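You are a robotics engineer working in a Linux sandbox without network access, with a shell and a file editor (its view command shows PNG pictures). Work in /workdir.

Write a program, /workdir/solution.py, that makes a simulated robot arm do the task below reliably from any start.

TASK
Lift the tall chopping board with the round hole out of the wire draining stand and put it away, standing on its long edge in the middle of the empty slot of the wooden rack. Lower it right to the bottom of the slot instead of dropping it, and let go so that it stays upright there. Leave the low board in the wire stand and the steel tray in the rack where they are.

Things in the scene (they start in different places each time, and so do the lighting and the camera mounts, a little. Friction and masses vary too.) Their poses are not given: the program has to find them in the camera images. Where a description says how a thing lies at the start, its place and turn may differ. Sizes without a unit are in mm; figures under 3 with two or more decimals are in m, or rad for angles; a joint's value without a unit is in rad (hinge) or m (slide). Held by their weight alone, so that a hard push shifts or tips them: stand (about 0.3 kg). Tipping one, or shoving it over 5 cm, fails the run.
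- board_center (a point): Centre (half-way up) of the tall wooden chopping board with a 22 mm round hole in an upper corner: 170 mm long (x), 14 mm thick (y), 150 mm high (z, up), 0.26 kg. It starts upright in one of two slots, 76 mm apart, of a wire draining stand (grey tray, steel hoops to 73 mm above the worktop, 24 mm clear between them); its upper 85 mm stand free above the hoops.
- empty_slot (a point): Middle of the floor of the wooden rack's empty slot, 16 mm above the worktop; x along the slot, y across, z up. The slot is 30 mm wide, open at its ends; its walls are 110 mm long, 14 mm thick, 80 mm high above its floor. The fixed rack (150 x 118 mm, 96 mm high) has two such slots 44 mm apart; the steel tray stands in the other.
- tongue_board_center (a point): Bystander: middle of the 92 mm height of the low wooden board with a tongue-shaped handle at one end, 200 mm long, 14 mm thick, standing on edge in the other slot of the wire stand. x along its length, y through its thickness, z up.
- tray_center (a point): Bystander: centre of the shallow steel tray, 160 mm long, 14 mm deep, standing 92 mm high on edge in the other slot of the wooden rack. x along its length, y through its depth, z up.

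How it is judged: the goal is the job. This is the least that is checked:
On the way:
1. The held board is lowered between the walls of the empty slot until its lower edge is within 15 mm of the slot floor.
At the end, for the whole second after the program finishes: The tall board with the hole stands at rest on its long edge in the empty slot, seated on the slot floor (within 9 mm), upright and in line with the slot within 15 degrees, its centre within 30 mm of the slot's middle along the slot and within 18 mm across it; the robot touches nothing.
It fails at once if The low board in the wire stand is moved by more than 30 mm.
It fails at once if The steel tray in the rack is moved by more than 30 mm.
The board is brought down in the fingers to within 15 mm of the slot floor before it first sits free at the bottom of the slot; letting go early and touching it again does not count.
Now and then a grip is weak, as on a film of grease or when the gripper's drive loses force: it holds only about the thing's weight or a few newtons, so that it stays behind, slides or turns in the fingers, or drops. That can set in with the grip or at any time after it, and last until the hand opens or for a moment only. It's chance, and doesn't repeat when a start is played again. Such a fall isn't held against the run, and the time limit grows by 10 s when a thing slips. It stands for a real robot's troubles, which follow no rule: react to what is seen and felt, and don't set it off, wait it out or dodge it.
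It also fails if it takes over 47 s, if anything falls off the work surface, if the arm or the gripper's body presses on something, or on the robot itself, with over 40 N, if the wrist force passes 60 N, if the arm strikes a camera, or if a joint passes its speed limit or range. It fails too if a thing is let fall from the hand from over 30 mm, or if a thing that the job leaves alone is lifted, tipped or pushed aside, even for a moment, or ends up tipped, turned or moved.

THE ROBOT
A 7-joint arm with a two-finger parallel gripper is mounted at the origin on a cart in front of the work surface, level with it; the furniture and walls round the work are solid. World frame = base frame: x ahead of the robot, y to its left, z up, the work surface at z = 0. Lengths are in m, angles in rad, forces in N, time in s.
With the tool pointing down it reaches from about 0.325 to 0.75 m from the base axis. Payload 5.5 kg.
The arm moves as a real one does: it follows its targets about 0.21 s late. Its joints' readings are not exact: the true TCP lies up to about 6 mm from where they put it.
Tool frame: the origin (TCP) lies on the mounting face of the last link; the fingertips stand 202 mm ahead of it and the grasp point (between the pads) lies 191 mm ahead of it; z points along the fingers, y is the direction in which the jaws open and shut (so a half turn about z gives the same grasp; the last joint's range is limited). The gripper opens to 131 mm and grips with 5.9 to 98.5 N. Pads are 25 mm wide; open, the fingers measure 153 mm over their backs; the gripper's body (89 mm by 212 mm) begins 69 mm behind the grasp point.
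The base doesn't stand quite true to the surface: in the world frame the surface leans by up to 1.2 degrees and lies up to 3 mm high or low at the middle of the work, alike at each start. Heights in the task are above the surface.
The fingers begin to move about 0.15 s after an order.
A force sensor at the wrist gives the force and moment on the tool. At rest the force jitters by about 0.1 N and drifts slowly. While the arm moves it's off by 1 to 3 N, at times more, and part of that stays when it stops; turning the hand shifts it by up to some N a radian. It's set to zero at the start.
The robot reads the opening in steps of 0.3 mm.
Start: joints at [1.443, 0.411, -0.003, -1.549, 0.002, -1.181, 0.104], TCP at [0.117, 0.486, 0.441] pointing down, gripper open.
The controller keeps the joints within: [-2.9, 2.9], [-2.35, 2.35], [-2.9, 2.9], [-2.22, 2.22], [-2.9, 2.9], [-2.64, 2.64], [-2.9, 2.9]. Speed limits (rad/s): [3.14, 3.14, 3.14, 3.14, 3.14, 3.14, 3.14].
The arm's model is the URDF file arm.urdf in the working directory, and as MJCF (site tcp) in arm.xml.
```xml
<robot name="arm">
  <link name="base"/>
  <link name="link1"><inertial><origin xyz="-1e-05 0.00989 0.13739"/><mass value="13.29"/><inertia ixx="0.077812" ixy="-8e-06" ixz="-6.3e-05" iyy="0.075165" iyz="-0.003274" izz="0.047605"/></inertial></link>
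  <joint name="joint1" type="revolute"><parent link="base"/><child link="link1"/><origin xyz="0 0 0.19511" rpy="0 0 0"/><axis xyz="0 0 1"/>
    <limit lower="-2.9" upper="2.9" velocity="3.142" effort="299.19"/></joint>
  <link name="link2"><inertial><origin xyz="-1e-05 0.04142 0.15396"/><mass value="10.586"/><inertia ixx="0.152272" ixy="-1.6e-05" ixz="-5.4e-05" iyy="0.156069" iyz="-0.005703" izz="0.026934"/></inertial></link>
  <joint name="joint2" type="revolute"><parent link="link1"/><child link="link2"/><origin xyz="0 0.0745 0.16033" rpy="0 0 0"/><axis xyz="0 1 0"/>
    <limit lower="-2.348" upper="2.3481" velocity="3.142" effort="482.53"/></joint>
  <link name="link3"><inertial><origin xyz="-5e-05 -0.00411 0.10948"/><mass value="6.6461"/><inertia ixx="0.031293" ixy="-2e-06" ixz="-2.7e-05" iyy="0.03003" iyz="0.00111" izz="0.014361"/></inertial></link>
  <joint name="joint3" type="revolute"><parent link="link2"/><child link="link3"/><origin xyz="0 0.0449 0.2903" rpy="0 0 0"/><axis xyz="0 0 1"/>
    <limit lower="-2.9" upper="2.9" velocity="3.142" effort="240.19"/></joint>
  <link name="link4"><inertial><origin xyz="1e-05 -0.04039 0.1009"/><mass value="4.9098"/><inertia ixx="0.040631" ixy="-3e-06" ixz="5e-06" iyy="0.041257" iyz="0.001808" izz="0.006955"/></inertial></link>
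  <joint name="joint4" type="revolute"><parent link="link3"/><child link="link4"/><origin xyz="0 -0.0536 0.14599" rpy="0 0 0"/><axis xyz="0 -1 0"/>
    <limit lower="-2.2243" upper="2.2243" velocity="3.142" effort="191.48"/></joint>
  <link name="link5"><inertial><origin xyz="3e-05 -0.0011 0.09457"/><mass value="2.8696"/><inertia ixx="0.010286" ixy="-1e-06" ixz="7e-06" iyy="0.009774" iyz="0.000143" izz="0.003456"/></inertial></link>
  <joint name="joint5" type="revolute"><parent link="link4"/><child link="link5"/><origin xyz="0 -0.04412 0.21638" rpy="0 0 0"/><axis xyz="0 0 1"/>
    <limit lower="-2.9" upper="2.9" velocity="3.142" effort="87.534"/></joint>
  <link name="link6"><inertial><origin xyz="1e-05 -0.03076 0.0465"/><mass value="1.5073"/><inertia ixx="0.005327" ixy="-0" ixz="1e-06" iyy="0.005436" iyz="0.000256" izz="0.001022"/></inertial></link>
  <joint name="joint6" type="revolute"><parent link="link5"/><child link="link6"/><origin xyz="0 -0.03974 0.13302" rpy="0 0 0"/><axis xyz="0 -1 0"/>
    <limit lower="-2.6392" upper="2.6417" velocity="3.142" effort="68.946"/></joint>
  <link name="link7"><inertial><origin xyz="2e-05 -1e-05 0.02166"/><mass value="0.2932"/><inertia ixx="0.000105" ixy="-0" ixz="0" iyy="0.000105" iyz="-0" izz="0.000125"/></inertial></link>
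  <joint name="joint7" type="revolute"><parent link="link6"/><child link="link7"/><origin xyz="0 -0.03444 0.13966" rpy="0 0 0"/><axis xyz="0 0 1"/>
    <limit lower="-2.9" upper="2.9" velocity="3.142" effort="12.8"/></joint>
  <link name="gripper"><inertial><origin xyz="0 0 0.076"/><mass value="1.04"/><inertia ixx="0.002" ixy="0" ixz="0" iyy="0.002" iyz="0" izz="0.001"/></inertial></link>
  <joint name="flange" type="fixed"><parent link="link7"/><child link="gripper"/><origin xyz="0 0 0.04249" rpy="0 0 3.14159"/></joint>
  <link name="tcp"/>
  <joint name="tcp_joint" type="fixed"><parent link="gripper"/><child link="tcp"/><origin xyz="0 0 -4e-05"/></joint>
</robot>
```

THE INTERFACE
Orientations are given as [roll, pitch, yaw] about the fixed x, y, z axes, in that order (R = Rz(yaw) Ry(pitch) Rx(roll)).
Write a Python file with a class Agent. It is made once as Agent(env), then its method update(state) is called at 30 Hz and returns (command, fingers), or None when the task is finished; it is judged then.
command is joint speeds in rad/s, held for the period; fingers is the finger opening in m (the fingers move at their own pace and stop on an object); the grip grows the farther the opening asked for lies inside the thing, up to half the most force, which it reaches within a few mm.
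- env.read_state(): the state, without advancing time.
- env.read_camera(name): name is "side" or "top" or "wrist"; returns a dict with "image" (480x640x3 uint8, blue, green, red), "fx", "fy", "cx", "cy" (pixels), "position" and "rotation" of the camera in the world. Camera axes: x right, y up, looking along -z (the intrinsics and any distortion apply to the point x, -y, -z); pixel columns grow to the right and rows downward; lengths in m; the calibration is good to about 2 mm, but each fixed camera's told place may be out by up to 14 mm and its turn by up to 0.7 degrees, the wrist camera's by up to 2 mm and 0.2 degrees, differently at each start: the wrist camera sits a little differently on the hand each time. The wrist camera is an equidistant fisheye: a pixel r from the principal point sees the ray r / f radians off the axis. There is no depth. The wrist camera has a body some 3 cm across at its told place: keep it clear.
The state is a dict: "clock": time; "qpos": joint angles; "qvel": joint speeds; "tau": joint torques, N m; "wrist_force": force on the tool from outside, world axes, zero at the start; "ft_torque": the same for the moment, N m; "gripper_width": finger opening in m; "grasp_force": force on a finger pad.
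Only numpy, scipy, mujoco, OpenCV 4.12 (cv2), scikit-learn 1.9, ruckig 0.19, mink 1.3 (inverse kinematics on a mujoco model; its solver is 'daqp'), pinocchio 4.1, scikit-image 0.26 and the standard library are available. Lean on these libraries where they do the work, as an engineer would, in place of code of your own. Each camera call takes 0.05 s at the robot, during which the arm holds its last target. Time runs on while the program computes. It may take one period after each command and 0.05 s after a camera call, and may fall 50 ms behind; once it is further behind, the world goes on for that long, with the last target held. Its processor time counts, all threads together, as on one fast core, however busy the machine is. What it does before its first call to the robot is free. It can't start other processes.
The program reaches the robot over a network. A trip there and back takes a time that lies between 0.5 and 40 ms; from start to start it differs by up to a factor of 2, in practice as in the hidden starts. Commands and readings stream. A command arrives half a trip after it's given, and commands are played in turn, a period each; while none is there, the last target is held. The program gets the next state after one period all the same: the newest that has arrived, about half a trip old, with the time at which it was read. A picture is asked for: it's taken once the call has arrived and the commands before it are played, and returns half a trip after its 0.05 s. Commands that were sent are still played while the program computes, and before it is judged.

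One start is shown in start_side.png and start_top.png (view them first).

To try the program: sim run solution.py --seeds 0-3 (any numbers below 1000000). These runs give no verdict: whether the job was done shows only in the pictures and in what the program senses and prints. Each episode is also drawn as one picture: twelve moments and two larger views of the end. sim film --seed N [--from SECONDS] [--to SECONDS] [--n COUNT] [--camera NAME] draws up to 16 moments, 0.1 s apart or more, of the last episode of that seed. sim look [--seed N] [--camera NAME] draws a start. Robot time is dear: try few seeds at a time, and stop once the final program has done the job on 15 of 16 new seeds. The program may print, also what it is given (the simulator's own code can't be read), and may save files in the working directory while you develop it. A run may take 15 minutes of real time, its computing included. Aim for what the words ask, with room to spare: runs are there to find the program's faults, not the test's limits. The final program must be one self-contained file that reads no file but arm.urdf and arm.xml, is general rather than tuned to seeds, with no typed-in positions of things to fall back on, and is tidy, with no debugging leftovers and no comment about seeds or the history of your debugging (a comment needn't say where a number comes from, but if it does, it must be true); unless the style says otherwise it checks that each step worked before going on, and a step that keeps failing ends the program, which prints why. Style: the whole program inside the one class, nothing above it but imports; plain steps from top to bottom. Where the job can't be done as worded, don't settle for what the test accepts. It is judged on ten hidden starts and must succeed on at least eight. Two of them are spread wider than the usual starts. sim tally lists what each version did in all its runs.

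View /workdir/start_side.png

View /workdir/start_top.png

```bash
cd /workdir; ls -la; cat arm.xml; sim --help; nproc
```

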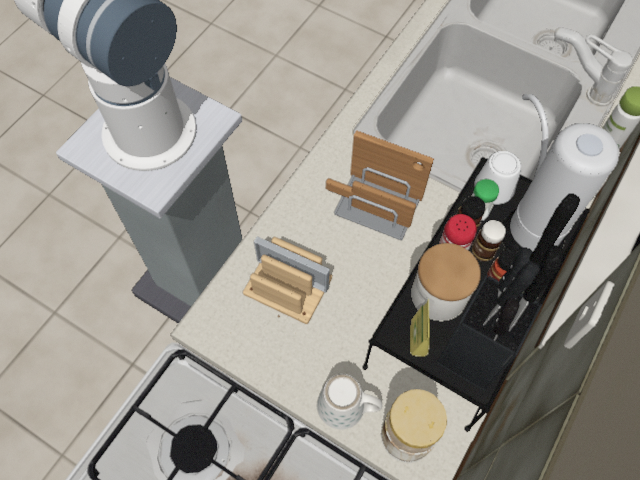

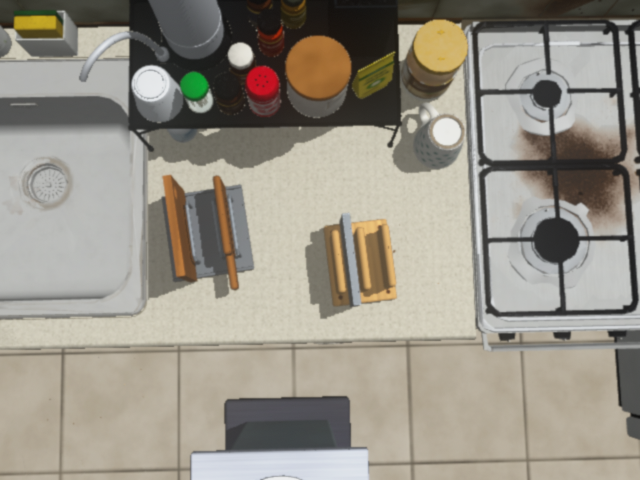

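```text
total 812
drwxr-xr-x  3 agent agent   4096 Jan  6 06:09 .
drwxr-xr-x 23 root  root    4096 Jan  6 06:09 ..
-rw-r--r--  1 agent agent   3504 Jan  1  1970 arm.urdf
-rw-r--r--  1 agent agent   2439 Jan  1  1970 arm.xml
drwxr-xr-x  2 agent agent   4096 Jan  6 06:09 pics
-rw-r--r--  1 agent agent 472102 Jan  1  1970 start_side.png
-rw-r--r--  1 agent agent 335256 Jan  1  1970 start_top.png
<mujoco model="arm">
  <compiler angle="radian" eulerseq="XYZ"/>
  <worldbody>
    <body name="link1" pos="0 0 0.19511" euler="0 0 0">
      <joint name="joint1" axis="0 0 1" range="-2.9 2.9" armature="8.39"/>
      <inertial pos="-1e-05 0.00989 0.13739" mass="13.29" fullinertia="0.077812 0.075165 0.047605 -8e-06 -6.3e-05 -0.003274"/>
      <body name="link2" pos="0 0.0745 0.16033" euler="0 0 0">
        <joint name="joint2" axis="0 1 0" range="-2.348 2.3481" armature="14.5"/>
        <inertial pos="-1e-05 0.04142 0.15396" mass="10.586" fullinertia="0.152272 0.156069 0.026934 -1.6e-05 -5.4e-05 -0.005703"/>
        <body name="link3" pos="0 0.0449 0.2903" euler="0 0 0">
          <joint name="joint3" axis="0 0 1" range="-2.9 2.9" armature="4.79"/>
          <inertial pos="-5e-05 -0.00411 0.10948" mass="6.6461" fullinertia="0.031293 0.03003 0.014361 -2e-06 -2.7e-05 0.00111"/>
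          <body name="link4" pos="0 -0.0536 0.14599" euler="0 0 0">
            <joint name="joint4" axis="0 -1 0" range="-2.2243 2.2243" armature="2.93"/>
            <inertial pos="1e-05 -0.04039 0.1009" mass="4.9098" fullinertia="0.040631 0.041257 0.006955 -3e-06 5e-06 0.001808"/>
            <body name="link5" pos="0 -0.04412 0.21638" euler="0 0 0">
              <joint name="joint5" axis="0 0 1" range="-2.9 2.9" armature="0.953"/>
              <inertial pos="3e-05 -0.0011 0.09457" mass="2.8696" fullinertia="0.010286 0.009774 0.003456 -1e-06 7e-06 0.000143"/>
              <body name="link6" pos="0 -0.03974 0.13302" euler="0 0 0">
                <joint name="joint6" axis="0 -1 0" range="-2.6392 2.6417" armature="0.546"/>
                <inertial pos="1e-05 -0.03076 0.0465" mass="1.5073" fullinertia="0.005327 0.005436 0.001022 -0 1e-06 0.000256"/>
                <body name="link7" pos="0 -0.03444 0.13966" euler="0 0 0">
                  <joint name="joint7" axis="0 0 1" range="-2.9 2.9" armature="0.0627"/>
                  <inertial pos="2e-05 -1e-05 0.02166" mass="0.2932" fullinertia="0.000105 0.000105 0.000125 -0 0 -0"/>
                  <body name="gripper" pos="0 0 0.04249" euler="0 0 3.14159">
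                    <inertial pos="0 0 0.076" mass="1.04" diaginertia="0.002 0.002 0.001"/>
                    <site name="tcp" pos="0 0 -4e-05"/>
                  </body>
                </body>
              </body>
            </body>
          </body>
        </body>
      </body>
    </body>
  </worldbody>
</mujoco>usage: sim [-h] {run,look,film,tally} ...

positional arguments:
  {run,look,film,tally}

options:
  -h, --help            show this help message and exit
4
```

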